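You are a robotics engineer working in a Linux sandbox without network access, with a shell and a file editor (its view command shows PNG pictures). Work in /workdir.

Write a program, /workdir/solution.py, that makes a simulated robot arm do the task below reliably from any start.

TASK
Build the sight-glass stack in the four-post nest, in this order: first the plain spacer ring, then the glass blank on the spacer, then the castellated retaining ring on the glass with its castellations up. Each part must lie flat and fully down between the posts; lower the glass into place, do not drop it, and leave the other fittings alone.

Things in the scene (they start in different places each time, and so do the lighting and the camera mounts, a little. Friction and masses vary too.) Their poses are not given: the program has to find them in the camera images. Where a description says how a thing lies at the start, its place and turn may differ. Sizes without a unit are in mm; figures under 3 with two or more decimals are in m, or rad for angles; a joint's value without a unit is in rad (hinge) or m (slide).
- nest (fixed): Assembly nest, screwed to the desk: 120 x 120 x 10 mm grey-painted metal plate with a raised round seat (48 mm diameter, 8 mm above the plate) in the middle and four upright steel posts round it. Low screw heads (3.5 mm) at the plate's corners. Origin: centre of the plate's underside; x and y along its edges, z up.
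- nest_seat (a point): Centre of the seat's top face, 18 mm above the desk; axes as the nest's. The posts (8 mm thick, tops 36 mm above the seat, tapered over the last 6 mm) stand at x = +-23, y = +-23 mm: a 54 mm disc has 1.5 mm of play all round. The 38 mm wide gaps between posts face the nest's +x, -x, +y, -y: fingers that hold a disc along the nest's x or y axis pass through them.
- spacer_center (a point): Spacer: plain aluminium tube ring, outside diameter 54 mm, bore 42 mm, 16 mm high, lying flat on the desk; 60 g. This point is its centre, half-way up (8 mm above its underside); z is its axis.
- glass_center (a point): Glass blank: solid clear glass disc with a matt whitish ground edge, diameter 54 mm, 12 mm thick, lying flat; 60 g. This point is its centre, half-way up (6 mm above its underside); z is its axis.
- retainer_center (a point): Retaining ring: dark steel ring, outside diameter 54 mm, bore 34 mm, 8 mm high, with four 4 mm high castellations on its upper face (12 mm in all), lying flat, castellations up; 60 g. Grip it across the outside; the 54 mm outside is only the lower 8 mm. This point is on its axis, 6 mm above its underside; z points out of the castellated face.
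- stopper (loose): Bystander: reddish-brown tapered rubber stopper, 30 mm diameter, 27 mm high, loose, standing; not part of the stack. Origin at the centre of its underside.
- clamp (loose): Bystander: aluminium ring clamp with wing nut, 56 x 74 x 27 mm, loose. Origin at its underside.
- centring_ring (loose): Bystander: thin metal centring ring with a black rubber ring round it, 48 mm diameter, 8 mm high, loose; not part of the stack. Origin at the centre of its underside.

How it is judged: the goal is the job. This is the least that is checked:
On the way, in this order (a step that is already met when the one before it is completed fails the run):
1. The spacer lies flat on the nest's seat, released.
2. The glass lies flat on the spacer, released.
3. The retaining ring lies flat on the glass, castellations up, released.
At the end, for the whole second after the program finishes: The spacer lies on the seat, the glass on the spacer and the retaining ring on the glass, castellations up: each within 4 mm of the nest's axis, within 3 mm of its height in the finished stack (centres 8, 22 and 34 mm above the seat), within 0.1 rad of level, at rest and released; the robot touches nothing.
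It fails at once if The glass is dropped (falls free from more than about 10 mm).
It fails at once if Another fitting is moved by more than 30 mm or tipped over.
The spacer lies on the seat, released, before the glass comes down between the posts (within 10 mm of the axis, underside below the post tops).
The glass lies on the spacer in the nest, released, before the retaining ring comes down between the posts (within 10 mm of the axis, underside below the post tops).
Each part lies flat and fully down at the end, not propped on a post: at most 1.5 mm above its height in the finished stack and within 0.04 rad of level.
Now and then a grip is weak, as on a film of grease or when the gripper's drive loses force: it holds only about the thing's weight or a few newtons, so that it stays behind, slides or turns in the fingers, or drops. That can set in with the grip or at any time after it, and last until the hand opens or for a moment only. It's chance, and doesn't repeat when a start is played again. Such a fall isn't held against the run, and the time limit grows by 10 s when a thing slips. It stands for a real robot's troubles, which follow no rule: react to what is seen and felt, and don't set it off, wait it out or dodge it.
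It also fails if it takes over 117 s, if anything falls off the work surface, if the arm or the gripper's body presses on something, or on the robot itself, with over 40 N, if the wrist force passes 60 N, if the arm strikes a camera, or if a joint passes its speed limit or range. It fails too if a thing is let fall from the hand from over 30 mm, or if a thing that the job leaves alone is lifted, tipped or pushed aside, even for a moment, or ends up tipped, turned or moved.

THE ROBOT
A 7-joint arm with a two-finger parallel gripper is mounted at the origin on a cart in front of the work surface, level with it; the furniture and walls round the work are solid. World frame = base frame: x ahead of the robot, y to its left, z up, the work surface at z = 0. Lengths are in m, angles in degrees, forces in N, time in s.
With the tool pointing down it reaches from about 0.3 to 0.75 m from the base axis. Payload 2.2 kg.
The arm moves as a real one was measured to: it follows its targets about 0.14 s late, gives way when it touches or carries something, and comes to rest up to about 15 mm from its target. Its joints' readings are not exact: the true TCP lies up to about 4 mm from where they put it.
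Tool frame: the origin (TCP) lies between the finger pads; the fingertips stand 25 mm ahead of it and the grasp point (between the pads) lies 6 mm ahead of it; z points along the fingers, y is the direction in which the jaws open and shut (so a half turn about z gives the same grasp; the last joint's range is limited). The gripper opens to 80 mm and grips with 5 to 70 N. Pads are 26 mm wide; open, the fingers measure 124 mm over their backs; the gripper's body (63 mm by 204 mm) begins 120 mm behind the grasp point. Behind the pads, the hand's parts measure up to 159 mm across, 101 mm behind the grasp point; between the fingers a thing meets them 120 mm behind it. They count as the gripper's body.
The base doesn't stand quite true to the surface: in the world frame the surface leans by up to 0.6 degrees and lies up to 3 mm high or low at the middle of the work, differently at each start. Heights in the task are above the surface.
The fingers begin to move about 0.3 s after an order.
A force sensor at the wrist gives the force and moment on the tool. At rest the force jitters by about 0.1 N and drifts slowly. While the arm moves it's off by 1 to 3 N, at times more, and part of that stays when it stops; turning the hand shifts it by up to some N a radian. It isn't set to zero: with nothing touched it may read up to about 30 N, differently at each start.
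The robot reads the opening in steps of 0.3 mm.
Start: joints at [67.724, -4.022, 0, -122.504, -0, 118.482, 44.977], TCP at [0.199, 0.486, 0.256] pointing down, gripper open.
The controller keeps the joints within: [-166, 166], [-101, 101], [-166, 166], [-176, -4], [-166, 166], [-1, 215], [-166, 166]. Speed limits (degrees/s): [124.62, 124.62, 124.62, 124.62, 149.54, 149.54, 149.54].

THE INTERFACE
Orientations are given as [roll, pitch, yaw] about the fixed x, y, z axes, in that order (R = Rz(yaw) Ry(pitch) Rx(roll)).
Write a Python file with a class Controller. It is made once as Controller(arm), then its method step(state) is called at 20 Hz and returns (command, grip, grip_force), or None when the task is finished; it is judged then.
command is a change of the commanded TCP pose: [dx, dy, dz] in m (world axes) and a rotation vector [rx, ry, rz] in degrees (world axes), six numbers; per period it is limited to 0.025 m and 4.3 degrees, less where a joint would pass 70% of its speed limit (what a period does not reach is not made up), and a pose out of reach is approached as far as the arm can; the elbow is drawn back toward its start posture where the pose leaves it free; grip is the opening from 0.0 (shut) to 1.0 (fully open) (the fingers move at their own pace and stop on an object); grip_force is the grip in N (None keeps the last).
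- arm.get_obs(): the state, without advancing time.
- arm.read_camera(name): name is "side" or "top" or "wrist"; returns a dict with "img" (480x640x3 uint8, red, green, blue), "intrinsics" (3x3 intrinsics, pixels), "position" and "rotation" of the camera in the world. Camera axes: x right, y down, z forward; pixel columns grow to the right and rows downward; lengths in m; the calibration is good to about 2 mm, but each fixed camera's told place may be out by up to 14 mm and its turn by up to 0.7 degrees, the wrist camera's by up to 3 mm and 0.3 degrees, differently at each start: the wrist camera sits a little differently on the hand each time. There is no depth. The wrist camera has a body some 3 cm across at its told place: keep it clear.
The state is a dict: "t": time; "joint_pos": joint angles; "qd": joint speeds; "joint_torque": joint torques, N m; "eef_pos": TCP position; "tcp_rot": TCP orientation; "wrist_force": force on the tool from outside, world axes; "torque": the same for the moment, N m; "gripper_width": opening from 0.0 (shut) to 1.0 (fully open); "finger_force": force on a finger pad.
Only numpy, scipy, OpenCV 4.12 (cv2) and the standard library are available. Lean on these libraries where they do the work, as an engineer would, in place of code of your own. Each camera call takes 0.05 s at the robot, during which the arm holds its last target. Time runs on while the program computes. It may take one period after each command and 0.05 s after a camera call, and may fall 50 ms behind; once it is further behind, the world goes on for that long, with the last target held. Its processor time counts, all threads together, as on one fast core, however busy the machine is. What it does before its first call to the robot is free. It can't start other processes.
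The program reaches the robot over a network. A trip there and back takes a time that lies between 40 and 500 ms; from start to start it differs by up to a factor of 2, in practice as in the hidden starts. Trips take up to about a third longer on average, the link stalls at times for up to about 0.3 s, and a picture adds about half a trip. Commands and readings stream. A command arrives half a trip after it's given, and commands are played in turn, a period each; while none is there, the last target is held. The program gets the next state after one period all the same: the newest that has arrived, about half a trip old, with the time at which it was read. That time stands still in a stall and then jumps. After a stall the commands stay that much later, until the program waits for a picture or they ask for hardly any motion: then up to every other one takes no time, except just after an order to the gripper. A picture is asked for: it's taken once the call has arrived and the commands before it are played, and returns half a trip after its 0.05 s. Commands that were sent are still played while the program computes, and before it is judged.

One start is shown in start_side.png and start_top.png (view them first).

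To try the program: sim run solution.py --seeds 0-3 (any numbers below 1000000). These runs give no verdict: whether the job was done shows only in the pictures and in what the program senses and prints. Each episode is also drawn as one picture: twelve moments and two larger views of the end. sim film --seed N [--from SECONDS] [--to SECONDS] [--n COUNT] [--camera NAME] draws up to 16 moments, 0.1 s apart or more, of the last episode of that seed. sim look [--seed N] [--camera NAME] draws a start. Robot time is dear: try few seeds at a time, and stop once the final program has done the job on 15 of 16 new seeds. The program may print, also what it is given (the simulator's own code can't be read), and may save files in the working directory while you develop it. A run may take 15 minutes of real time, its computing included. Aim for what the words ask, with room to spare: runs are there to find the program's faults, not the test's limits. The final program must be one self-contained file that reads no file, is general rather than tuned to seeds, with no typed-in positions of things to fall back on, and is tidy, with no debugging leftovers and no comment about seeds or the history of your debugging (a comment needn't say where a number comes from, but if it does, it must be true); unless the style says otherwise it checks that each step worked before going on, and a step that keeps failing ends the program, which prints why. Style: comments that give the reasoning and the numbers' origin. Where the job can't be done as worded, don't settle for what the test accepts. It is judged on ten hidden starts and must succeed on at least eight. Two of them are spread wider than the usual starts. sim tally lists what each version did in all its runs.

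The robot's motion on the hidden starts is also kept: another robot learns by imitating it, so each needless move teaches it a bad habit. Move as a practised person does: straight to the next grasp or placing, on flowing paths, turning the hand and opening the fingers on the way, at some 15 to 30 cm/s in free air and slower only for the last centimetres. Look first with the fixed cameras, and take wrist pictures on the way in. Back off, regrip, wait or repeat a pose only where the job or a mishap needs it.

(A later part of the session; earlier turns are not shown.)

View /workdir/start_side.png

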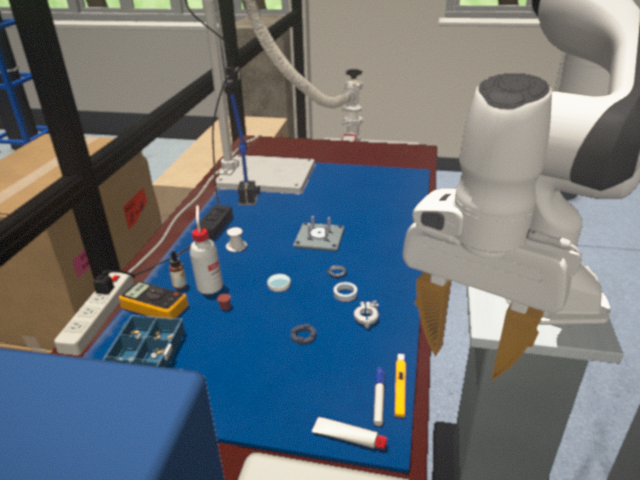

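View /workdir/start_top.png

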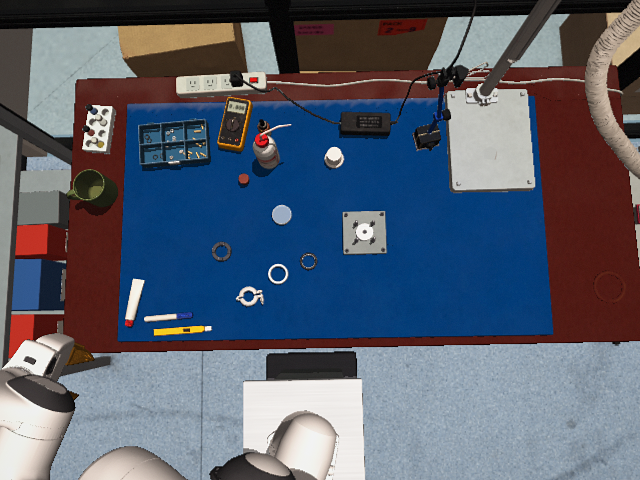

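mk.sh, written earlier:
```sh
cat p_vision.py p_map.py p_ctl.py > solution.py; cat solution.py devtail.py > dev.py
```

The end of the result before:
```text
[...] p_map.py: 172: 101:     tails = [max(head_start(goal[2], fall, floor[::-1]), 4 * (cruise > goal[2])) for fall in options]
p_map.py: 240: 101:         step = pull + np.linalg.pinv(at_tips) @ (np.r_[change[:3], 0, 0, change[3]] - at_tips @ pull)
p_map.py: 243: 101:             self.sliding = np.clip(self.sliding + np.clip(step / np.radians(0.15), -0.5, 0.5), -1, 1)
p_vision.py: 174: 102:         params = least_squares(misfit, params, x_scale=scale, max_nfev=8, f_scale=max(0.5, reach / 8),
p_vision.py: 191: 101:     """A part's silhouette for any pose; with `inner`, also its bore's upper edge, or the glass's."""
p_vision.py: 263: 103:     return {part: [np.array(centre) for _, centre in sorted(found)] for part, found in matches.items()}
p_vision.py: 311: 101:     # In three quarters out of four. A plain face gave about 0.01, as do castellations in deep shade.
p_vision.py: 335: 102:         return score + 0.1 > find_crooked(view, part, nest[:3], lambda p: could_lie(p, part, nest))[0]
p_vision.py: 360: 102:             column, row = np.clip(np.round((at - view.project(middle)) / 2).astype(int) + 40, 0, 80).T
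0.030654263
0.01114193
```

```bash
cd /workdir && sh mk.sh; grep -n DBG solution.py; wc -l solution.py; cat solution.py | head -520
```

```bash
cd /workdir && sed -n '521,1100p' solution.py
```

```text
1068 solution.py
"""Build the sight-glass stack (spacer, glass, retaining ring) in the four-post nest.

The fixed cameras give a rough layout and a map of what is in the way. One wrist picture on the
way in to each grasp and each placing gives the fine position. Heights are felt, not computed:
the hand goes down until the wrist sensor meets the desk or the stack. A part that slips is looked
for, laid flat on the mat if need be, and taken again.

Lengths are in m, angles in rad, forces in N. A pose of the hand is (x, y, z, yaw) of the point
midway between the fingertips, with the fingers pointing down.
"""
from collections import deque, namedtuple

import cv2
import numpy as np
from scipy import ndimage
from scipy.optimize import least_squares
from scipy.spatial.transform import Rotation

cv2.setNumThreads(1)    # all threads' time is charged, so more threads gain nothing

# ---------------------------------------------------------------- sizes from the task description
# bore: its radius; wall: height of the 54 mm outside; rest: height of the underside over the seat
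# in the stack; shine: the part's red over the mat's blue, a range read from sample pictures.
Part = namedtuple("Part", "name bore wall rest shine")
PARTS = (Part("spacer", 0.021, 0.016, 0.000, (1.05, 9.0)),
         Part("glass", 0.000, 0.012, 0.016, (0.75, 9.0)),
         Part("retainer", 0.017, 0.008, 0.028, (0.45, 0.85)))
RETAINER = PARTS[2]
RADIUS = 0.027
PLATE_HALF, PLATE_TOP = 0.060, 0.010
SEAT = 0.018            # over the desk
POSTS = 0.036           # over the seat
POST_PITCH = 0.023      # from the nest's axis, in x and in y
TIP = 0.025             # fingertips ahead of the TCP
STROKE = 0.080
DT = 0.05
UP = np.array([0.0, 0.0, 1.0])

# ----------------------------------------------------------------------------------------- choices
OPENING = 0.072         # 9 mm each side: the camera's 4 mm and the arm's 3 mm, and still slim
GRIP_FORCE = 30         # carries the 10 N of a push on a post; more only squashes the pads
CRUISE = 0.075          # fingertips over the desk in travel: 2 cm over the posts
CREEP = 0.02            # m/s at a touch; with 0.6 s of delay that presses with under 10 N
OVER_NEST = SEAT + POSTS + 0.025    # 25 mm of descent lets the trim settle before the posts
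GLARE = 0.001           # bright parts look this much nearer than they are, as touches showed
PROPPED = 0.004         # a part must be about this far off the axis to catch on a post's tip
REACH = 0.78            # from the base axis
ATTEMPTS = 5            # for each part
LATEST_RETRY = 95       # s; a retry takes about 20 s of the 117 s allowed


def euler(angles):
    return Rotation.from_euler("xyz", angles, degrees=True)


def pointing_down(yaw):
    return Rotation.from_euler("xyz", [np.pi, 0, yaw])


def ring(count):
    """Unit vectors spread evenly round the z axis."""
    a = np.arange(count) * 2 * np.pi / count
    return np.c_[np.cos(a), np.sin(a), np.zeros(count)]


# ------------------------------------------------------------------------------------------ vision
class View:
    """One picture, with its camera geometry and the images derived from it."""

    def __init__(self, shot):
        self.K = np.asarray(shot["intrinsics"], float)
        self.R = euler(shot["rotation"]).as_matrix()
        self.origin = np.array(shot["position"], float)
        self.rgb = shot["img"].astype(np.float32)
        red, green, blue = cv2.split(self.rgb)
        # Red over blue is below 0.35 on the blue mat, lit or shaded, unless the lens flares, and
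        # about 0.65 or more on the fittings. The +5 keeps noise down in the dark.
        self.solid = np.clip(((red + 5) / (blue + 5) - 0.35) / 0.3, 0, 1)
        # Linear in the colours, so its steepest slope lies on the true outline, and nearly zero on
        # the mat, so shadows there make no edge.
        self.relief = red - 0.25 * blue
        # The fingers are orange; nothing is measured on them or within 3 pixels of them.
        orange = (red > 1.5 * blue + 10) & (green > 1.2 * blue + 5)
        self.hidden = cv2.dilate(orange.astype(np.uint8), np.ones((7, 7), np.uint8))

    def project(self, points):
        p = (points - self.origin) @ self.R @ self.K.T
        return p[..., :2] / p[..., 2:]

    @staticmethod
    def sample(image, pixels, outside=0):
        return cv2.remap(image, pixels.astype(np.float32), None, cv2.INTER_LINEAR,
                         borderValue=outside)

    def hide(self, points):
        """Leave what lies inside these points' outline out of all further measurements."""
        hull = cv2.convexHull(self.project(points).astype(np.int32))
        cv2.fillConvexPoly(self.hidden, hull, 1)
        cv2.polylines(self.hidden, [hull], True, 1, 9)

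    def plan(self, image, z, grid):
        """The image laid out on a grid in the horizontal plane at height z."""
        plane = np.c_[[0, grid.cell, 0], [grid.cell, 0, 0], np.r_[grid.corner, z] - self.origin]
        return cv2.warpPerspective(image, self.K @ self.R.T @ plane, grid.shape[::-1],
                                   flags=cv2.INTER_LINEAR | cv2.WARP_INVERSE_MAP)


class Grid:
    """Square cells on the desk; rows run along x and columns along y."""

    def __init__(self, centre, half, cell):
        self.corner, self.cell = np.asarray(centre, float) - half, cell
        self.shape = tuple(int(n) for n in np.round(2 * np.array(half) / cell) + 1)

    def place(self, index):
        return self.corner + np.asarray(index) * self.cell

    def read(self, image, points):
        index = np.round((points[..., :2] - self.corner) / self.cell).astype(int)
        index = np.clip(index, 0, np.array(self.shape) - 1)
        return image[index[..., 0], index[..., 1]]


def desk_grid(cell):
    """All that the arm can reach in front of it, and a hand's width more."""
    return Grid((0.58, 0.0), (0.34, 0.66), cell)


def find_edges(view, contour, reach, on_mat):
    """Look for an edge within `reach` pixels of each point of a model's contour.

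    A contour is points, their outward directions and their tangents. Returns the points' pixels,
    their normals in the picture, the edge's distance along each normal (nan where there is no
    edge), and which points are in sight.
    """
    points, outward, along = contour
    at = view.project(points)
    normal = (view.project(points + 1e-4 * along) - at)[:, ::-1] * [1, -1]
    normal[np.sum(normal * (view.project(points + 1e-4 * outward) - at), 1) < 0] *= -1
    normal /= np.linalg.norm(normal, axis=1)[:, None]
    steps = np.arange(-reach - 0.5, reach + 0.6, 0.5)
    rays = at[:, None] + steps[:, None] * normal[:, None]
    if on_mat:    # on a long ray, shadows on the thing itself would outdo its outline in relief
        signal = 50 * view.sample(view.solid, rays) if reach > 6 else view.sample(view.relief, rays)
        slope = -ndimage.gaussian_filter1d(signal, 1.5, axis=1, order=1)
    else:
        slope = ndimage.gaussian_filter1d(view.sample(view.rgb, rays), 1.5, axis=1, order=1)
        slope = np.linalg.norm(slope, axis=2)
    rows, peak = np.arange(len(at)), 1 + slope[:, 1:-1].argmax(1)
    before, top, after = (slope[rows, peak + i] for i in (-1, 0, 1))
    vertex = np.clip((after - before) / (2 * (2 * top - before - after) + 1e-6), -1, 1)
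    in_sight = view.sample(view.hidden, rays, outside=1).max(1) == 0
    found = in_sight & (top > 1.5)    # grey levels per half pixel; noise stays below that
    return at, normal, np.where(found, steps[peak] + 0.5 * vertex, np.nan), in_sight


def fit_outline(view, outline, guess, reaches, on_mat=True, lengths=3):
    """Move outline(params) on to the picture's edges, in one pass for each reach.

    The first `lengths` parameters are lengths, the others angles.
    """
    guess = params = np.array(guess, float)
    scale = np.where(np.arange(len(guess)) < lengths, 0.01, 0.1)
    for reach in reaches:
        at, normal, gap, _ = find_edges(view, outline(params), reach, on_mat)
        use = np.isfinite(gap)
        if use.sum() < 12:
            break

        def misfit(p):    # in pixels; the pull toward the guess only settles what the edges don't
            moved = np.sum((view.project(outline(p)[0]) - at) * normal, 1)
            return np.r_[(moved - gap)[use], 0.5 * (p - guess) / scale]

        params = least_squares(misfit, params, x_scale=scale, max_nfev=8, f_scale=max(0.5, reach / 8),
                               loss="soft_l1" if reach > 6 else "cauchy").x
    return params


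def support(view, contour, on_mat=False):
    """The share of a contour's visible points that have an edge within 1.3 pixels."""
    _, _, gap, in_sight = find_edges(view, contour, 3, on_mat)
    return np.sum(np.abs(gap) < 1.3) / max(in_sight.sum(), 0.4 * len(gap))


def axis_of(pose):
    """A part's pose is the centre of its underside and, if it may lean, the slope of its axis."""
    return np.r_[pose[3:], 1.0] / np.sqrt(1 + pose[3:] @ pose[3:]) if len(pose) > 3 else UP


def disc_outline(view, part, inner=False):
    """A part's silhouette for any pose; with `inner`, also its bore's upper edge, or the glass's."""
    spokes = ring(72)

    def outline(pose):
        axis = axis_of(pose)
        out = spokes - np.outer(spokes @ axis / (1 + axis[2]), axis + UP)
        rim = pose[:3] + RADIUS * out
        # Where the wall faces away from the camera, the upper rim makes the silhouette.
        upper = np.sum((view.origin - rim) * out, 1) < 0
        points = rim + np.outer(upper * part.wall, axis)
        if inner:
            points = np.vstack([points, pose[:3] + part.wall * axis + (part.bore or RADIUS) * out])
            out = np.vstack([out, out])
        return points, out, np.cross(axis, out)
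    return outline


def plate_outline(view):
    """Silhouette of the nest's plate. Parameters: centre of its underside, then its yaw."""
    sides = np.repeat(ring(4), 30, axis=0)
    shift = np.tile(np.linspace(-0.9, 0.9, 30), 4)[:, None]    # the corners are rounded

    def outline(p):
        out = Rotation.from_rotvec(p[3] * UP).apply(sides)
        along = np.cross(UP, out)
        rim = p[:3] + PLATE_HALF * (out + shift * along)
        upper = np.sum((view.origin - rim) * out, 1) < 0
        return rim + np.outer(upper * (PLATE_TOP - 0.001), UP), out, along    # 1 mm bevel
    return outline


def find_parts(view, grid):
    """For each part, the places on the mat where it may lie, the best match first."""
    z = 0.006    # about half-way up the parts
    span = np.arange(-round(0.036 / grid.cell), round(0.036 / grid.cell) + 1) * grid.cell
    r = np.hypot(*np.meshgrid(span, span))
    rim, around = (r > 0.021) & (r < 0.026), (r > 0.030) & (r < 0.036)
    response = cv2.filter2D(view.plan(view.solid * (1 - view.hidden), z, grid), -1,
                            rim / rim.sum() - around / around.sum())
    peaks = np.argwhere((response > 0.3) & (response == ndimage.maximum_filter(response, 15)))
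    spokes, radii = ring(36), np.arange(0.0005, 0.036, 0.001)
    matches = {part: [] for part in PARTS}
    for centre in grid.place(peaks):
        for _ in range(2):    # measure the outer radius along each spoke, and centre on that
            pixels = view.project(np.r_[centre, z] + radii[:, None] * spokes[:, None])
            seen = view.sample(view.hidden, pixels[:, 15:], outside=1).max(1) == 0
            if seen.sum() < 18:
                break
            cover = view.sample(view.solid, pixels[seen])
            glare = min(np.median(cover[:, -2:]), 0.6)
            cover = np.clip((cover - glare) / (1 - glare), 0, 1)
            outer = 0.022 + 0.001 * cover[:, 22:].sum(1)
            basis = np.c_[spokes[seen, :2], np.ones(seen.sum())]
            circle = np.linalg.lstsq(basis, outer, rcond=None)[0]
            centre = centre + circle[:2]
        else:
            ragged = np.std(outer - basis @ circle)
            bore = np.median(np.max(radii[:23] * (cover[:, :23] < 0.5), 1))
            colour = view.sample(view.rgb, pixels[seen])
            shine = np.median(colour[:, 22:25, 0]) / (np.median(colour[:, -3:, 2]) + 1)
            slant = np.linalg.norm(centre - view.origin[:2]) / view.origin[2]
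            for part in PARTS:
                smear = slant * part.wall / np.pi    # mean width of the wall seen at a slant
                # Each feature over its scatter. The radius tells the retainer from the 48 mm
                # centring ring, and raggedness the spacer from the clamp; but glare on the lens
                # can spoil both, so they only rank, and the edge fit has the last word on shape.
                shape = np.hypot((circle[2] - RADIUS - smear) / 0.0012,
                                 ragged / (0.0003 + 0.3 * smear))
                kind = np.hypot((bore - max(part.bore - smear, 0)) / 0.002,
                                (shine - np.clip(shine, *part.shine)) / 0.12)
                if kind < 3 and shape < 12:
                    matches[part].append((np.hypot(kind, shape), tuple(centre)))
    return {part: [np.array(centre) for _, centre in sorted(found)] for part, found in matches.items()}


def find_nest(view):
    """The 120 mm square on the mat, as (x, y, z, yaw); None if there is none."""
    grid = desk_grid(0.004)
    plan = view.plan(view.solid, PLATE_TOP, grid)
    x, y = (np.indices((51, 51)) - 25) * grid.cell
    matches = []
    for yaw in np.radians(np.arange(-45, 45, 5)):
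        c, s = np.cos(yaw), np.sin(yaw)
        out = np.maximum(np.abs(c * x + s * y), np.abs(c * y - s * x)) - PLATE_HALF
        plate, around = out < 0, (out > 0) & (out < 0.012)
        response = cv2.filter2D(plan, -1, plate / plate.sum() - around / around.sum())
        _, peak, _, (column, row) = cv2.minMaxLoc(response)
        matches.append((peak, *grid.place((row, column)), yaw))
    peak, *guess = max(matches)
    if peak < 0.6:    # the corner of a larger slab gives 0.5
        return None
    outline = plate_outline(view)
    nest = fit_outline(view, lambda p: outline(np.insert(p, 2, 0)), guess, (3, 2), lengths=2)
    return np.insert(nest, 2, 0)


def measure_nest(view, guess):
    """The nest's pose from a wrist picture, given a guess good to 15 mm; None if it doesn't fit."""
    outline = plate_outline(view)
    nest = fit_outline(view, outline, guess, (30, 8, 3))
    return nest if support(view, outline(nest), on_mat=True) > 0.6 else None


def measure_flat(view, part, guess):
    """Where a part lies flat on the mat, given a guess good to 5 mm; None if it doesn't fit.

    Its size gives its distance: the centring ring would come out 25 mm below the desk.
    """
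    outline = disc_outline(view, part)
    pose = fit_outline(view, outline, guess, (14, 5, 3))
    fits = support(view, outline(pose), on_mat=True) > 0.7 and abs(pose[2] - guess[2]) < 0.016
    return pose if fits else None


def shows_castellations(view, pose):
    """Whether the retainer's upper face has radial edges that repeat every quarter turn."""
    circles = np.arange(0.0195, 0.025, 0.001)[:, None, None] * ring(240)
    shade = np.log(view.sample(view.rgb[..., 0], view.project(pose + 0.010 * UP + circles)) + 10)
    steps = np.abs(ndimage.gaussian_filter1d(shade, 1, axis=1, order=1, mode="wrap"))
    steps = np.median(ndimage.maximum_filter1d(steps, 7, axis=1, mode="wrap"), axis=0)
    # In three quarters out of four. A plain face gave about 0.01, as do castellations in deep shade.
    return np.sort(steps.reshape(4, -1), axis=0)[1].max() > 0.02


def off_axis(pose, part, nest):
    """Distance of a part's middle from the nest's axis."""
    return np.linalg.norm((pose[:3] + axis_of(pose) * part.wall / 2 - nest[:3])[:2])


def could_lie(pose, part, nest):
    """A part that isn't seated is off the nest's axis, and it can't be sunk into the stack."""
    distance, height = off_axis(pose, part, nest), pose[2] - nest[2]
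    lowest = SEAT + part.rest + 0.001 if distance < 0.02 else -0.012
    return distance > PROPPED and lowest < height < 0.07


def looks_seated(view, part, nest):
    """Whether the part is seen level, at its height in the stack and between the posts."""
    outline, z = disc_outline(view, part, inner=True), nest[2] + SEAT + part.rest
    pose = np.r_[fit_outline(view, lambda p: outline(np.r_[p, z]), nest[:2], (5, 3), False), z]
    score = support(view, outline(pose)) * (off_axis(pose, part, nest) < PROPPED)
    # In sample pictures a seated part scored 0.5 to 0.9, but the part under a propped one lent it
    # up to 0.6. In between, it is seated unless another pose explains the picture clearly better.
    if 0.45 < score < 0.7:
        return score + 0.1 > find_crooked(view, part, nest[:3], lambda p: could_lie(p, part, nest))[0]
    return score >= 0.7


def find_crooked(view, part, centre, allowed):
    """Support and pose of the best match for a part that lies anyhow, on any background.

    Its outline at a range of heights and tilts is slid over the picture's edge directions, and the
    best matches for which allowed(pose) holds are then fitted.
    """
    smooth = cv2.GaussianBlur(view.rgb, (0, 0), 1)
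    slope = (cv2.Sobel(smooth, -1, 1, 0) + 1j * cv2.Sobel(smooth, -1, 0, 1)) / 8
    # Squared, a direction is the same for both polarities. Edges over 3 grey levels a pixel all
    # count alike, so that a faint one isn't outvoted by a shadow.
    field = np.sum(slope ** 2, 2) / (np.sum(np.abs(slope) ** 2, 2) + 27) * (1 - view.hidden)
    field = [cv2.pyrDown(np.float32(image)) for image in (field.real, field.imag)]
    shape = disc_outline(view, part)
    leans = np.vstack([[0, 0, 0], 0.35 * ring(8)[:4], 0.8 * ring(12)[:6]])[:, :2]
    matches = []
    for height in (0.008, 0.022, 0.036, 0.050):
        middle = centre + height * UP
        for lean in leans:
            pose = np.r_[middle, lean]
            pose[:3] -= axis_of(pose) * part.wall / 2
            at, normal = find_edges(view, shape(pose), 1, False)[:2]
            column, row = np.clip(np.round((at - view.project(middle)) / 2).astype(int) + 40, 0, 80).T
            kernel = np.zeros((81, 81), complex)
            np.add.at(kernel, (row, column), (normal @ [1, 1j]) ** 2)
            score = sum(cv2.filter2D(image, -1, weights, borderType=cv2.BORDER_CONSTANT)
                        for image, weights in zip(field, (kernel.real, kernel.imag)))
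            for _ in range(3):
                _, peak, _, pixel = cv2.minMaxLoc(score)
                cv2.circle(score, pixel, 8, 0, -1)
                ray = view.R @ np.linalg.solve(view.K, [2 * pixel[0], 2 * pixel[1], 1])
                shift = view.origin + ray * (middle[2] - view.origin[2]) / ray[2] - middle
                if allowed(pose + np.r_[shift, 0, 0]):
                    matches.append((peak, tuple(pose + np.r_[shift, 0, 0])))

    shape, fits = disc_outline(view, part, inner=True), []
    for _, pose in sorted(matches, reverse=True)[:6]:
        for sign in (1, -1):    # the silhouette hardly tells which side is up
            start = np.array(pose) * [1, 1, 1, sign, sign]
            start[:3] += (axis_of(np.array(pose)) - axis_of(start)) * part.wall / 2
            fit = fit_outline(view, shape, start, (5, 3), on_mat=False)
            if allowed(fit):
                fits.append((support(view, shape(fit)), tuple(fit)))
    score, pose = max(fits, default=(0.0, ()))
    return score, np.array(pose)


# --------------------------------------------------------------------------------------- obstacles
def hand_points():
    """The hand's underside as points (x, y, height over the fingertips), jaws at OPENING."""
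    def slab(xs, ys, height):
        return [(x, y, height) for x in np.linspace(*xs) for y in np.linspace(*ys)]

    points = []
    for height in np.arange(0, 0.12, 0.02):    # the fingers thicken to 40 mm at their roots
        back = OPENING / 2 + 0.010 + 0.3 * height
        points += slab((-0.013, 0.013, 3), (OPENING / 2, back, 4), height)
        points += slab((-0.013, 0.013, 3), (-back, -OPENING / 2, 4), height)
    points += slab((-0.032, 0.032, 7), (-0.102, 0.102, 21), 0.135)    # body
    points += slab((0.040, 0.085, 5), (-0.030, 0.020, 6), 0.165)      # camera and its mount
    return np.vstack([points, RADIUS * ring(16), [0, 0, 0]])          # and a held part


class Obstacles:
    """An upper bound on the height of everything on the mat, from the two fixed cameras.

    It is kept in the top camera's coordinates; `offset` leads from those to the arm's.
    """

    def __init__(self, top, side, nest, parts):
        self.grid = grid = desk_grid(0.005)
        self.cells = grid.place(np.stack(np.indices(grid.shape), -1))
        self.hand, self.offset = hand_points(), np.zeros(2)

        # The cameras' told poses disagree by up to some 4 cm: line them up on the low things.
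        low = self.within(nest[:2], 0.09) | np.any([self.within(p, 0.04) for p in parts], axis=0)
        match = cv2.matchTemplate(np.pad(side.plan(side.solid, 0.006, grid), 10),
                                  top.plan(top.solid, 0.006, grid) * low, cv2.TM_CCORR)
        side.origin[:2] -= (np.array(np.unravel_index(match.argmax(), match.shape)) - 10) * grid.cell

        # Silhouettes: what isn't blue. Off the mat they say nothing, so the top one ends there.
        from_top = (top.solid > 0.5).astype(np.uint8)
        mat = max(cv2.findContours(1 - from_top, cv2.RETR_EXTERNAL, cv2.CHAIN_APPROX_SIMPLE)[0],
                  key=cv2.contourArea)
        inside = cv2.fillConvexPoly(np.zeros_like(from_top), cv2.convexHull(mat), 1)
        inside = cv2.erode(inside, np.ones((15, 15), np.uint8))
        from_top &= inside
        self.bare = top.plan(inside & ~cv2.dilate(from_top, np.ones((5, 5), np.uint8)), 0.006, grid) > 0
        from_side = cv2.dilate((side.solid > 0.5).astype(np.uint8), np.ones((3, 3), np.uint8))
        thin = cv2.morphologyEx(from_top, cv2.MORPH_TOPHAT, np.ones((5, 5), np.uint8))

        # A cell is filled if it lies in both silhouettes and stands on the desk, or if it belongs
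        # to something thin that sticks out from a tall thing at the height of the hand's body,
        # such as a bottle's spout.
        levels = np.arange(0.005, 0.2, 0.01)
        both = np.array([top.plan(from_top, z, grid) & side.plan(from_side, z, grid) for z in levels])
        standing = np.logical_and.accumulate(both > 0)
        spouts = both & np.array([top.plan(thin, z, grid) * (z > 0.14) for z in levels])
        lumps = ndimage.label(spouts, np.ones((3, 3, 3)))[0]
        rooted = (spouts > 0) & ndimage.maximum_filter(standing, (1, 9, 9))
        filled = standing | np.isin(lumps, np.unique(lumps[rooted]))
        self.height = (filled * (levels + 0.005)[:, None, None]).max(0).astype(np.float32)

        # Carving makes broad things too tall; for the nest the true heights are known.
        local = (self.cells - nest[:2]) @ Rotation.from_rotvec(nest[3] * UP).as_matrix()[:2, :2]
        self.height[np.abs(local).max(2) < PLATE_HALF + 0.008] = PLATE_TOP + 0.004
        self.height[self.within(nest[:2], 0.04)] = SEAT + POSTS

    def within(self, centre, radius):
        return np.linalg.norm(self.cells - centre, axis=2) < radius

    def remove(self, centre):
        """A part is being taken from here."""
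        spot = self.within(centre - self.offset, RADIUS + 0.008)
        self.height[spot], self.bare[spot] = 0, True

    def add(self, point):
        """Something low has been felt here."""
        spot = self.within(point[:2] - self.offset, 0.008)
        self.height[spot] = np.maximum(self.height[spot], 0.03)

    def occupied(self, pose):
        """Whether a round thing seen here is one that was here from the start."""
        rim = pose[:2] - self.offset + 0.022 * ring(24)[:, :2]
        return np.mean(self.grid.read(self.bare, rim)) < 0.1

    def newcomer(self, top):
        """Where a later top picture shows something on what was bare mat; None if nowhere."""
        new = self.bare & (top.plan(top.solid, 0.006, self.grid) > 0.5)
        lumps = ndimage.label(new, np.ones((3, 3)))[0]
        sizes = np.bincount(lumps.ravel(), minlength=2)[1:]
        if sizes.max() < 12:    # cells; a whole spacer covers 36
            return None
        return self.cells[lumps == 1 + sizes.argmax()].mean(0) + self.offset

    def floor(self, poses, margin, height=None):
        """For each pose, the least fingertip height that clears all within `margin` of the hand."""
        height = self.height if height is None else height
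        size = 2 * round(margin / self.grid.cell) + 1
        height = cv2.dilate(height, cv2.getStructuringElement(cv2.MORPH_ELLIPSE, (size, size)))
        c, s = np.cos(poses[:, 3:]), np.sin(poses[:, 3:])
        x, y, over = self.hand.T
        points = np.stack([c * x + s * y, s * x - c * y], -1) + poses[:, None, :2] - self.offset
        return (self.grid.read(height, points) - over).max(1)

    def crowding(self, centre, z, yaws, ignore, radius):
        """Cost of each yaw at a place, in radians of turning that are worth avoiding it.

        What lies within `radius` of `ignore` is what the hand is going for.
        """
        height = np.where(self.within(ignore - self.offset, radius), 0, self.height)
        poses = np.c_[np.tile(np.r_[centre, z], (len(yaws), 1)), yaws]
        cost = np.zeros(len(yaws))
        for margin, price in ((0.0, 8), (0.005, 4), (0.01, 2), (0.015, 1), (0.02, 0.5), (0.03, 0.2)):
            cost += price * (self.floor(poses, margin, height) > z + 0.002)
        # The last joint stands at about 45 deg + bearing - yaw, and its range is 166 deg.
        last = np.radians(45) + np.arctan2(centre[1], centre[0]) - yaws
        return cost + 100 * (np.abs(last) > np.radians(158))


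def finger_floor(centre, yaw, nest, stack_top):
    """How low the fingertips can go over the nest, and still shut on a part at `centre`."""
    x, y = np.meshgrid(np.linspace(-0.015, 0.015, 11), np.linspace(RADIUS - 0.002, 0.048, 9))
    swept = np.c_[x.ravel(), y.ravel(), np.zeros(x.size)]
    points = centre + pointing_down(yaw).apply(np.vstack([swept, -swept])) - nest[:3]
    local = np.abs(Rotation.from_rotvec(-nest[3] * UP).apply(points)[:, :2])
    return nest[2] + np.select([np.linalg.norm(local - POST_PITCH, axis=1) < 0.005,
                                np.linalg.norm(local, axis=1) < RADIUS + 0.002,
                                local.max(1) < PLATE_HALF + 0.002],
                               [SEAT + POSTS, stack_top, PLATE_TOP + 0.002]).max()


# ------------------------------------------------------------------------------------------ motion
def ease(duration, ramp=0.55):
    """Progress from 0 to 1, one value per period: steady speed between two smooth ramps."""
    count = max(int(np.ceil(duration / DT)), 1)
    t = (np.arange(count) + 0.5) * DT
    speed = np.sin(np.pi / 2 * np.minimum(np.minimum(t, t[::-1]) / min(ramp, duration / 2), 1)) ** 2
    return np.cumsum(speed) / speed.sum()


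def duration_of(distance, speed=0.28, ramp=0.55):
    """Time for a move with ease(), by default at the free-air speed; a short one stays below it."""
```

```text
    cruising = abs(distance) / speed
    return max(cruising + ramp if cruising > ramp else 2 * np.sqrt(cruising * ramp), 0.2)


def padded(values, before, total):
    """A sequence that starts `before` periods late and then keeps its last value."""
    return np.r_[np.zeros(before), values, np.full(total, values[-1])][:total]


def arc(start, goal, floor_of, cruise):
    """Poses from start to goal: rise, travel and descent overlap as far as the floor allows."""
    distance = np.linalg.norm(goal[:2] - start[:2])
    # The last joint also undoes the turn of the base; 1.2 rad/s is about half its speed limit.
    turn = goal[3] - start[3]
    wrist = turn - np.arctan2(goal[1], goal[0]) + np.arctan2(start[1], start[0])
    across = ease(max(duration_of(distance), duration_of(max(abs(turn), abs(wrist)), speed=1.2)))
    floor = floor_of(start + np.outer(across, goal - start))
    cruise = max(cruise, start[2], goal[2], floor.max())
    swept = distance + 0.05 * abs(turn)    # by the fingers, 5 cm off the axis

    def head_start(z, climb, needed):
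        """Periods by which a climb from z must lead the travel to stay over the floor."""
        for lead in range(len(climb) + 1):
            heights = z + (cruise - z) * padded(climb, 0, lead + len(across))[lead:]
            if np.all((heights >= needed - 1e-6) | (across * swept < 0.002)):
                return lead

    rise = ease(duration_of(cruise - start[2]))
    lead = head_start(start[2], rise, floor)
    # The descent is a climb played backwards. It ends at least 0.2 s after the travel, so that the
    # hand comes in from above, and it takes the whole way where that costs no time.
    options = [ease(duration_of(cruise - goal[2]))]
    options.append(ease(max(len(options[0]), lead + len(across) - len(rise)) * DT))
    tails = [max(head_start(goal[2], fall, floor[::-1]), 4 * (cruise > goal[2])) for fall in options]
    fall, tail = options[int(tails[1] <= tails[0])], min(tails)
    total = max(lead + len(across) + tail, len(rise) + len(fall) * (cruise > goal[2]))
    path = start + np.outer(padded(across, lead, total), goal - start)
    path[:, 2] = (start[2] + (cruise - start[2]) * padded(rise, 0, total)
                  + (goal[2] - cruise) * padded(fall, max(total - len(fall), 0), total))
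    return path


class Servo:
    """Turns wanted poses into commands that the real arm follows to about a millimetre.

    The arm acts as a spring with dry friction in its joints, which leaves it up to 15 mm short.
    The torque that friction takes is known, so the target is set ahead by as much as it takes the
    spring to give that torque. What error is left is trimmed away during each descent.
    """

    # Franka's published link table (a, d, alpha); the fingertips' place follows from the readings.
    LINKS = ((0, 0.333, 0), (0, 0, -90), (0, 0.316, 90), (0.0825, 0, 90), (-0.0825, 0.384, -90),
             (0, 0, 90), (0.088, 0, 90))
    FLANGE, FINGERTIPS = 0.107, 0.3123
    # Stiffness in the joints and at the flange, checked against the logged torques; friction, bias
    # (N m) and the elbow's pull per period, fitted to logged moves.
    JOINT_STIFFNESS = np.diag([40, 30, 50, 25, 35, 25, 10.0])
    FLANGE_STIFFNESS = np.diag([400, 400, 400, 15, 15, 15.0])
    FRICTION = np.array([1.17, 1.48, 0.48, 0.96, 1.0, 0.42, 0.39])
    BIAS = np.array([-0.34, -1.02, 0, 0.23, 0.14, 0, 0.02])
    PULL = 0.03 * np.array([0, 1, 1, 1, 1, 1, 0])

    def __init__(self, state):
        self.home = np.radians(state["joint_pos"])
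        self.joints = self.home.copy()
        self.target, self.target_turn = np.array(state["eef_pos"]), euler(state["tcp_rot"])
        self.pose = np.r_[fingertips(state), np.radians(state["tcp_rot"][2])]
        self.trimmed = self.pose.copy()
        self.sliding = np.zeros(7)    # the way each joint last went, -1 to 1
        self.trim = np.zeros(2)

    def jacobians(self):
        frame, frames = np.eye(4), []
        for (a, d, alpha), angle in zip(self.LINKS, self.joints):
            ca, sa = np.cos(np.radians(alpha)), np.sin(np.radians(alpha))
            c, s = np.cos(angle), np.sin(angle)
            frame = frame @ np.array([[c, -s, 0, a], [s * ca, c * ca, -sa, -sa * d],
                                      [s * sa, c * sa, ca, ca * d], [0, 0, 0, 1]])
            frames.append(frame)
        axes, origins = np.array(frames)[:, :3, 2], np.array(frames)[:, :3, 3]
        return [np.vstack([np.cross(axes, origins[6] + ahead * axes[6] - origins).T, axes.T])
                for ahead in (self.FLANGE, self.FINGERTIPS)]

    def correct(self, sent, tips):
        """Trim the sideways error of a descent, given the places sent so far and the one read.

        The reading is an unknown time old, so it is compared with what was sent for its height.
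        The first 3 mm are left out: there the joints are still breaking loose.
        """
        sent = np.array(sent)[::-1]
        if tips[2] < sent[-1, 2] - 0.003:
            error = [np.interp(tips[2], sent[:, 2], sent[:, k]) - tips[k] for k in (0, 1)]
            self.trim += 0.25 * (np.clip(error, -0.006, 0.006) - self.trim)

    def command(self, pose, moving=True):
        """The command for the next period. With moving=False the pose only changes the pressure."""
        self.pose = np.array(pose)
        trimmed = self.pose + np.r_[self.trim, 0, 0]
        change, self.trimmed = trimmed - self.trimmed, trimmed
        at_flange, at_tips = self.jacobians()
        pull = self.PULL * (self.home - self.joints)
        step = pull + np.linalg.pinv(at_tips) @ (np.r_[change[:3], 0, 0, change[3]] - at_tips @ pull)
        self.joints += step
        if moving:    # the friction term swings over within 0.3 deg of a reversal
            self.sliding = np.clip(self.sliding + np.clip(step / np.radians(0.15), -0.5, 0.5), -1, 1)
        stiffness = self.JOINT_STIFFNESS + at_flange.T @ self.FLANGE_STIFFNESS @ at_flange
        # Only 90% of the friction: too much would make the joints jump.
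        ahead = at_tips @ np.linalg.solve(stiffness, self.BIAS + 0.9 * self.FRICTION * self.sliding)
        turn = Rotation.from_rotvec(ahead[3:]) * pointing_down(pose[3])
        target = trimmed[:3] + ahead[:3] - turn.apply(TIP * UP)
        # Stay under the controller's limits per period, or the two would lose count of the target.
        shift, spin = target - self.target, (turn * self.target_turn.inv()).as_rotvec(degrees=True)
        shift *= min(1, 0.02 / (np.linalg.norm(shift) + 1e-9))
        spin *= min(1, 4.0 / (np.linalg.norm(spin) + 1e-9))
        self.target = self.target + shift
        self.target_turn = Rotation.from_rotvec(spin, degrees=True) * self.target_turn
        return np.r_[shift, spin]


def fingertips(state):
    return state["eef_pos"] + euler(state["tcp_rot"]).apply(TIP * UP)


# ----------------------------------------------------------------------------------------- the job
class Mishap(Exception):
    """A step went wrong in a way that may be put right."""


class GiveUp(Exception):
    """The job can't be finished."""


def hand_pose(point, offset, yaw):
    """The pose that brings a point fixed in the hand, at `offset` from the fingertips, to `point`."""
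    return np.r_[point[:3] - pointing_down(yaw).apply(offset), yaw]


class Controller:
    """The job is one generator, which yields a command for each period."""

    def __init__(self, arm):
        self.arm, self.state = arm, None
        self.opening, self.force = STROKE, GRIP_FORCE
        self.desk = 0.0           # fingertip height at the last touch of the desk
        # A part's underside from the fingertips, in the hand's axes and as the wrist camera sees
        # it, which takes in the error of the camera's mount:
        self.centred = None       # of a part in the very middle of the pads
        self.held = None          # of the part now in the hand
        self.last_seen = None     # where the part in work was last known to be
        self.nest = None          # the nest's pose as the wrist camera last measured it
        self.job = self.run()

    def step(self, state):
        self.state = state
        command = next(self.job, None)
        return None if command is None else (command, self.opening / STROKE, self.force)

    def run(self):
        try:
            self.survey()
            for part in PARTS:
                yield from self.stack(part)
            self.say("done: the stack is built")
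        except GiveUp as reason:
            self.say(f"stopped: {reason}")

    def stack(self, part):
        for attempt in range(ATTEMPTS):
            try:
                seated = attempt > 0 and (yield from self.recover(part))
                if not seated:
                    slot = yield from self.pick(part, fallen=attempt > 0)
                    yield from self.place(part, slot)
                self.say(f"the {part.name} is seated")
                return
            except Mishap as mishap:
                self.say(f"{part.name}: {mishap}")
            if self.state["t"] > LATEST_RETRY:
                raise GiveUp(f"no time is left for another try at the {part.name}")
        raise GiveUp(f"the {part.name} failed {ATTEMPTS} times")

    def say(self, text):
        print(f"{self.state['t']:5.1f} s  {text}")

    # ---- sensing

    @property
    def width(self):
        return self.state["gripper_width"] * STROKE

    def gripping(self):
        """The pads sink in by 2 to 5 mm each, so a held part reads 44 to 54 mm."""
        return self.opening == 0 and 0.038 < self.width < 0.058

    def picture(self, name="wrist"):
        view = View(self.arm.read_camera(name))
        self.state = self.arm.get_obs()
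        return view

    def hand_in(self, view):
        """The fingertips' place and the hand's turn at the very moment of a wrist picture."""
        turn = Rotation.from_matrix(view.R) * self.mount_turn.inv()
        return view.origin - turn.apply(self.mount), turn

    def survey(self):
        """Find everything roughly with the fixed cameras, before the arm is in their way."""
        top, side, wrist = self.picture("top"), self.picture("side"), self.picture()
        turn = euler(self.state["tcp_rot"]).inv()    # the arm is at rest, so picture and state agree
        self.mount = turn.apply(wrist.origin - fingertips(self.state))
        self.mount_turn = turn * Rotation.from_matrix(wrist.R)
        self.servo = Servo(self.state)
        self.start = self.servo.pose.copy()
        self.rough_nest = find_nest(top)
        found = find_parts(top, desk_grid(0.002))
        missing = [part.name for part in PARTS if not found[part]]
        if missing or self.rough_nest is None:
            raise GiveUp(f"the top camera doesn't show the {(missing + ['nest'])[0]}")
        self.places = {part: found[part][0] for part in PARTS}    # in the map's coordinates
        self.map = Obstacles(top, side, self.rough_nest, self.places.values())

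    def nest_guess(self):
        if self.nest is not None:
            return self.nest
        return self.rough_nest + np.r_[self.map.offset, self.desk, 0]

    def nest_in(self, view):
        nest = measure_nest(view, self.nest_guess())
        self.nest = self.nest if nest is None else nest
        return nest

    # ---- moving

    def wait(self, seconds, until=lambda: False):
        for _ in range(round(seconds / DT)):
            if until():
                return
            yield self.servo.command(self.servo.pose)

    def follow(self, path):
        """Play a path; if the part leaves the fingers on the way, brake and report it."""
        for pose in path:
            step = pose - self.servo.pose
            self.servo.trim *= 0.9
            yield self.servo.command(pose)
            if self.held is not None and not self.gripping():
                self.held, self.opening = None, STROKE
                for share in np.linspace(0.85, 0.1, 6):
                    yield self.servo.command(self.servo.pose + share * step * [1, 1, step[2] > 0, 1])
                raise Mishap("it slipped out of the fingers")
            if self.held is not None and self.width > 0.044:
                self.last_seen = fingertips(self.state)[:2]

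    def travel(self, goal, margin=0.012, under=0.01):
        """Go to a pose, or as near above it as leaves room round the hand and under it."""
        def floor(poses):
            return self.desk + np.maximum(self.map.floor(poses, margin), 0.01) + under

        goal = np.array(goal)
        goal[2] = max(goal[2], floor(goal[None])[0])
        yield from self.follow(arc(self.servo.pose, goal, floor, self.desk + CRUISE))

    def rise(self, z):
        start = self.servo.pose
        yield from self.follow(start + np.outer(ease(duration_of(z - start[2])), [0, 0, z - start[2], 0]))

    def lower(self, goal, gate, speed, slack=0.004, press=0.016, on_the_way=None):
        """Go down until something stops the hand; returns by how much that was above the goal.

        The sideways part of the move is over before the fingertips pass the height `gate`. The
        touch is expected within `slack` of the goal. The target goes at most `press` below the
        goal; the arm pushes with about 1 N for each millimetre.
        """
        start, zero = self.servo.pose.copy(), self.state["wrist_force"][2]
        across = ease(max(duration_of(np.linalg.norm(goal[:2] - start[:2]), 0.1, 0.3),
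                          duration_of(goal[3] - start[3], 1.0, 0.3), 0.4), 0.3)
        sent, recent = [], deque(maxlen=4)
        z, velocity, waited = start[2], 0.0, 0.0
        while waited < 1.0:    # longer than the link's delay and the arm's lag together
            tips, push = fingertips(self.state), self.state["wrist_force"][2] - zero
            above = tips[2] - goal[2]
            recent.append((self.state["t"], tips[2]))
            stalled = recent[0][1] - tips[2] < 0.006 * (recent[-1][0] - recent[0][0])
            # Motion alone shifts the force by up to 3 N, so a touch also needs the hand to stand
            # still. Higher up it takes more, to let the posts' tapers guide the part in.
            if push > 18 or (stalled and push > (2.5 if above < slack else 10)) or above < -2 * slack:
                break
            if self.held is not None:
                if not self.gripping():
                    break
                if sent and tips[2] > gate:
                    self.servo.correct(sent, tips)

            # Slow down to a creep for the last 4 mm.
            wanted = np.clip(CREEP + 3 * (z - goal[2] - 0.004), CREEP, speed)
            if z < goal[2] - 0.004:    # the touch is on its way over the link; don't press hard
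                wanted = CREEP / 2
            if len(sent) < len(across):
                wanted = min(wanted, max(z - gate, 0) / ((len(across) - len(sent)) * DT))
            velocity = min(wanted, velocity + 0.3 * DT)
            z = max(z - velocity * DT, goal[2] - press)
            waited += DT * (z == goal[2] - press)
            pose = start + (goal - start) * across[min(len(sent), len(across) - 1)]
            pose[2] = z
            if on_the_way:
                on_the_way(z - goal[2])
            yield self.servo.command(pose)
            sent.append(self.servo.trimmed[:3])
        # Take the pressure off; friction keeps the arm where it is.
        yield self.servo.command(np.r_[self.servo.pose[:2], tips[2], self.servo.pose[3]], moving=False)
        return above

    def close(self):
        """Returns as the fingers reach the part; they are shut before any order can follow."""
        self.opening = 0
        yield from self.wait(1.5, lambda: self.width < 0.058)

    def release(self):
        """The fingers start 0.3 s after the order and need 0.2 s more to stand clear."""
        self.held, self.opening = None, OPENING
        yield from self.wait(0.55)

    # ---- the steps

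    def choose_yaws(self, place):
        """Yaws for the grasp and for the nest that leave the hand room, with little turning."""
        nest = self.nest_guess()
        slots = nest[3] + np.pi / 2 * np.arange(-4, 5)    # the fingers pass between the posts
        yaws = np.r_[slots, np.radians(np.arange(-180, 270, 5))]
        grasp = (self.map.crowding(place, 0.0, yaws, place, RADIUS + 0.008)
                 + 0.9 * np.abs(yaws - self.servo.pose[3]))    # rather turn with the hand empty
        placing = self.map.crowding(nest[:2], SEAT, slots, nest[:2], 0.05) + 0.3 * np.abs(slots)
        cost = grasp[:, None] + np.abs(yaws[:, None] - slots) + placing
        i, j = np.unravel_index(cost.argmin(), cost.shape)
        return yaws[i], slots[j]

    def pick(self, part, fallen):
        """Take a part from the desk; returns the yaw at which it is to go into the nest."""
        # Until the wrist camera has seen a part the layout may be out by 3 cm, so the first
        # approach keeps more room and looks from higher up.
        first = self.centred is None
        self.opening, self.force = OPENING, GRIP_FORCE
        place = self.last_seen = self.places[part] + self.map.offset
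        yaw, slot = self.choose_yaws(place)
        yield from self.travel(np.r_[place, self.desk + (0.07 if first else 0.048), yaw],
                               margin=0.035 if first else 0.012)
        view = self.picture()
        near = [xy for xy in find_parts(view, Grid(place, (0.08, 0.08), 0.002))[part]
                if np.linalg.norm(xy - place) < 0.045]
        seen = measure_flat(view, part, np.r_[near[0], self.desk]) if near else None
        if seen is None:
            raise Mishap("it isn't where it was expected")
        self.map.offset, self.last_seen = seen[:2] - self.places[part], seen[:2]
        self.map.remove(seen[:2])

        yield from self.reach_desk(hand_pose(seen - GLARE * UP, np.zeros(3) if first else self.centred, yaw))
        held = yield from self.grasp(part, seen)
        if first:
            self.centred = held * [0, 1, 1] + GLARE * UP
        # A fall can turn the retainer over: its face is then plain, and its wall stands 4 mm higher.
        if (fallen and part is RETAINER and held[2] < self.centred[2] - 0.0028
                and not shows_castellations(view, seen)):
            yield from self.release()
            yield from self.rise(self.desk + 0.048)
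            raise GiveUp("the retainer has landed upside down, and this program can't turn it over")
        # Its distance from the camera is known better from the touch than from its size.
        sight = held - self.mount
        self.held = self.mount + sight * (self.centred[2] - self.mount[2]) / sight[2]
        self.say(f"{part.name}: gripped")
        return slot

    def reach_desk(self, goal):
        """Bring the open fingers down round a part until their tips touch the desk.

        The retainer offers only 8 mm to hold, and the desk's height is unsure by nearly as much.
        """
        def close_in_time(above):    # the fingers start 0.3 s late, by when the desk is reached
            if above < -0.001:
                self.opening = 0

        above = yield from self.lower(goal, goal[2] + 0.03, 0.12, on_the_way=close_in_time)
        if above > 0.006:
            for side in (-1, 1):    # so that the next try turns the hand another way
                self.map.add(goal[:3] + pointing_down(goal[3]).apply([0, side * 0.042, 0]))
            yield from self.release()
            raise Mishap("a finger came down on something")

    def grasp(self, part, seen):
        """Shut the fingers; returns the part's place in the hand, measured against the mat."""
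        for last_try in (False, True):
            yield from self.close()
            view = self.picture()
            if last_try or not self.gripping() or self.state["finger_force"] > GRIP_FORCE / 2:
                break
            self.say(f"{part.name}: the grip feels weak; gripping again")
            yield from self.release()
            yield from self.wait(1.0, lambda: self.width > 0.06)
        tips, turn = self.hand_in(view)
        pose = measure_flat(view, part, np.r_[seen[:2], tips[2]])
        if pose is None or not self.gripping():
            raise Mishap("the grasp missed")
        self.desk = tips[2]
        return turn.inv().apply(pose - tips)

    def check_hold(self, view, part):
        """See whether the part has slid or turned between the pads since the grasp."""
        tips, turn = self.hand_in(view)
        shape = disc_outline(view, part, inner=True)

        def outline(p):    # the pads leave it free to move in x and z, and to pitch
            axis = turn.apply([np.sin(p[2]), 0, -np.cos(p[2])])
            middle = tips + turn.apply([p[0], self.held[1], p[1] - part.wall / 2])
            return shape(np.r_[middle - axis * part.wall / 2, axis[:2] / axis[2]])

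        pose = np.r_[self.held[0], self.held[2], 0.0]
        score = support(view, outline(pose))
        if score < 0.7:    # believe another pose only if it explains the picture clearly better
            fits = [fit_outline(view, outline, pose + [0, 0.002, pitch], (8, 3), False, lengths=2)
                    for pitch in (0, -0.4, 0.4)]
            scores = [support(view, outline(fit)) for fit in fits]
            if max(scores) > score + 0.15:
                pose, score = fits[np.argmax(scores)], max(scores)
        # Up to 8 deg of pitch still goes between the posts, and is pressed flat on the stack.
        if score < 0.35 or abs(pose[2]) > 0.14:
            raise Mishap("it has turned in the fingers")
        moved = np.r_[pose[0], self.held[1], pose[1]] - self.held
        if moved.any():
            self.say(f"{part.name}: it has slid {1000 * np.linalg.norm(moved):.1f} mm in the fingers")
        self.held = self.held + moved
        view.hide(outline(pose)[0])

    def place(self, part, slot):
        """Carry the held part to the nest, lower it on to the stack and let go."""
        yield from self.travel(hand_pose(self.nest_guess()[:3] + OVER_NEST * UP, self.held, slot))
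        # The part and the nest are measured by one camera in one pose, so its errors cancel.
        view = self.picture()
        if not self.gripping():
            raise Mishap("it slipped out of the fingers")
        self.check_hold(view, part)
        nest = self.nest_in(view)
        if nest is None:
            raise Mishap("the nest can't be made out")
        yaw = slot + (nest[3] - slot + np.pi / 4) % (np.pi / 2) - np.pi / 4
        goal = hand_pose(nest[:3] + (SEAT + part.rest) * UP, self.held, yaw)
        self.last_seen = nest[:2]
        above = yield from self.lower(goal, goal[2] - part.rest + POSTS, 0.05, slack=0.002)
        if not self.gripping():
            self.held = None    # the shut fingers may be inside a bore: out first, then open
            yield from self.rise(nest[2] + OVER_NEST)
            raise Mishap("it slipped out of the fingers")
        self.say(f"{part.name}: stopped {1000 * above:+.1f} mm from its height in the stack")
        # Still held and stopped at its height, it is fully down. A little off, it may only have
        # slid between the pads: look before letting go.
        if above > 0.005 or (abs(above) > 0.002 and not looks_seated(self.picture(), part, nest)):
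            raise Mishap("it isn't fully down")
        yield from self.release()
        if part is PARTS[-1]:    # stand clear, and look at the finished stack
            yield from self.rise(nest[2] + OVER_NEST)
            if not looks_seated(self.picture(), part, nest):
                raise Mishap("it doesn't look seated")

    # ---- putting things right

    def recover(self, part):
        """Get the part flat on the mat with its place known; True if it proves to be seated."""
        if self.held is None or not self.gripping():
            if self.gripping():    # a grasp that couldn't be confirmed: let go before rising
                yield from self.release()
            self.held, self.opening = None, STROKE
            found = yield from self.search(part)
            if found is None:    # it has rolled out of sight: clear the top camera's view and ask it
                yield from self.travel(self.start)
                newcomer = self.map.newcomer(self.picture("top"))
                self.last_seen = self.nest_guess()[:2] if newcomer is None else newcomer
                if np.linalg.norm(self.last_seen) > REACH:
                    raise GiveUp(f"the {part.name} has rolled out of reach")
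                found = yield from self.search(part)
            if found is None:
                raise GiveUp(f"the {part.name} can't be found")
            lying, pose = found
            if lying == "flat":
                self.places[part] = pose[:2] - self.map.offset
            if lying != "crooked":
                return lying == "seated"
            yield from self.fish_out(part, pose)
        yield from self.lay_down(part)
        return False

    def search(self, part):
        """Look down on where the part was last seen; returns how it lies and its pose, or None."""
        spot, guess = np.r_[self.last_seen, self.desk], self.nest_guess()
        near_nest = np.linalg.norm(spot[:2] - guess[:2]) < 0.1
        if near_nest:
            spot[:2] = (spot[:2] + guess[:2]) / 2
        # From high up, and with the hand set back so that the fingers don't hide the place.
        yield from self.travel(hand_pose(spot + 0.13 * UP, [0.03, 0, 0], self.servo.pose[3]))
        yield from self.wait(1.5, lambda: self.width > 0.07)
        view = self.picture()

        def allowed(pose):
            on_nest = off_axis(pose, part, guess) < 0.09
            return (could_lie(pose, part, guess) and np.linalg.norm(pose[:2]) < REACH
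                    and (on_nest or not self.map.occupied(pose)))

        for xy in find_parts(view, Grid(spot[:2], (0.22, 0.22), 0.002))[part]:
            pose = measure_flat(view, part, np.r_[xy, self.desk])
            if pose is not None and allowed(pose):
                return "flat", pose
        nest = self.nest_in(view) if near_nest else None
        if nest is not None:
            guess = nest
            if looks_seated(view, part, nest):
                return "seated", None
        score, pose = find_crooked(view, part, spot, allowed)
        return ("crooked", pose) if score > 0.6 else None    # mere clutter has scored up to 0.55

    def fish_out(self, part, pose):
        """Take hold of a part that leans on something, as it lies."""
        self.say(f"{part.name}: it lies crooked; taking it out")
        axis, nest = axis_of(pose), self.nest_guess()
        middle = pose[:3] + axis * part.wall / 2
        yaws = nest[3] + np.radians(np.arange(-360, 360, 7.5))
        floors = np.array([finger_floor(middle, yaw, nest, SEAT + part.rest) for yaw in yaws])
        # The jaws should close along the line it leans about, and reach below its middle.
        askew = np.abs(np.sin(yaws) * axis[0] - np.cos(yaws) * axis[1])
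        cost = (4 * askew + 400 * np.maximum(floors - middle[2] + 0.006, 0)
                + 0.5 * np.abs(yaws - self.servo.pose[3])
                + self.map.crowding(middle[:2], 0.0, yaws, nest[:2], 0.1))
        best = cost.argmin()
        grasp = np.r_[middle[:2], max(floors[best] + 0.002, middle[2] - 0.014)]
        goal = hand_pose(grasp, self.centred if self.centred is not None else [0, 0, 0], yaws[best])
        self.last_seen, self.force = middle[:2], GRIP_FORCE
        yield from self.travel(np.r_[goal[:2], middle[2] + 0.045, goal[3]])
        yield from self.lower(goal, middle[2] + 0.025, 0.05, press=0.0)
        yield from self.close()
        yield from self.wait(0.25)
        if not self.gripping():
            raise Mishap("the grasp missed")
        self.held = np.zeros(3)    # held, but just how doesn't matter on the way to the mat

    def lay_down(self, part):
        """Put a badly held part back where it came from, where the desk sets it level again."""
        place = self.places[part] + self.map.offset
        yaw = self.choose_yaws(place)[0]
        # A tilted part may hang 25 mm under the fingertips.
        yield from self.travel(np.r_[place, self.desk + 0.05, yaw], under=0.03)
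        self.force, self.last_seen = 8, place    # loose enough to pivot between the pads
        yield from self.lower(np.r_[place, self.desk, yaw], self.desk + 0.04, 0.05)
        yield from self.release()
```

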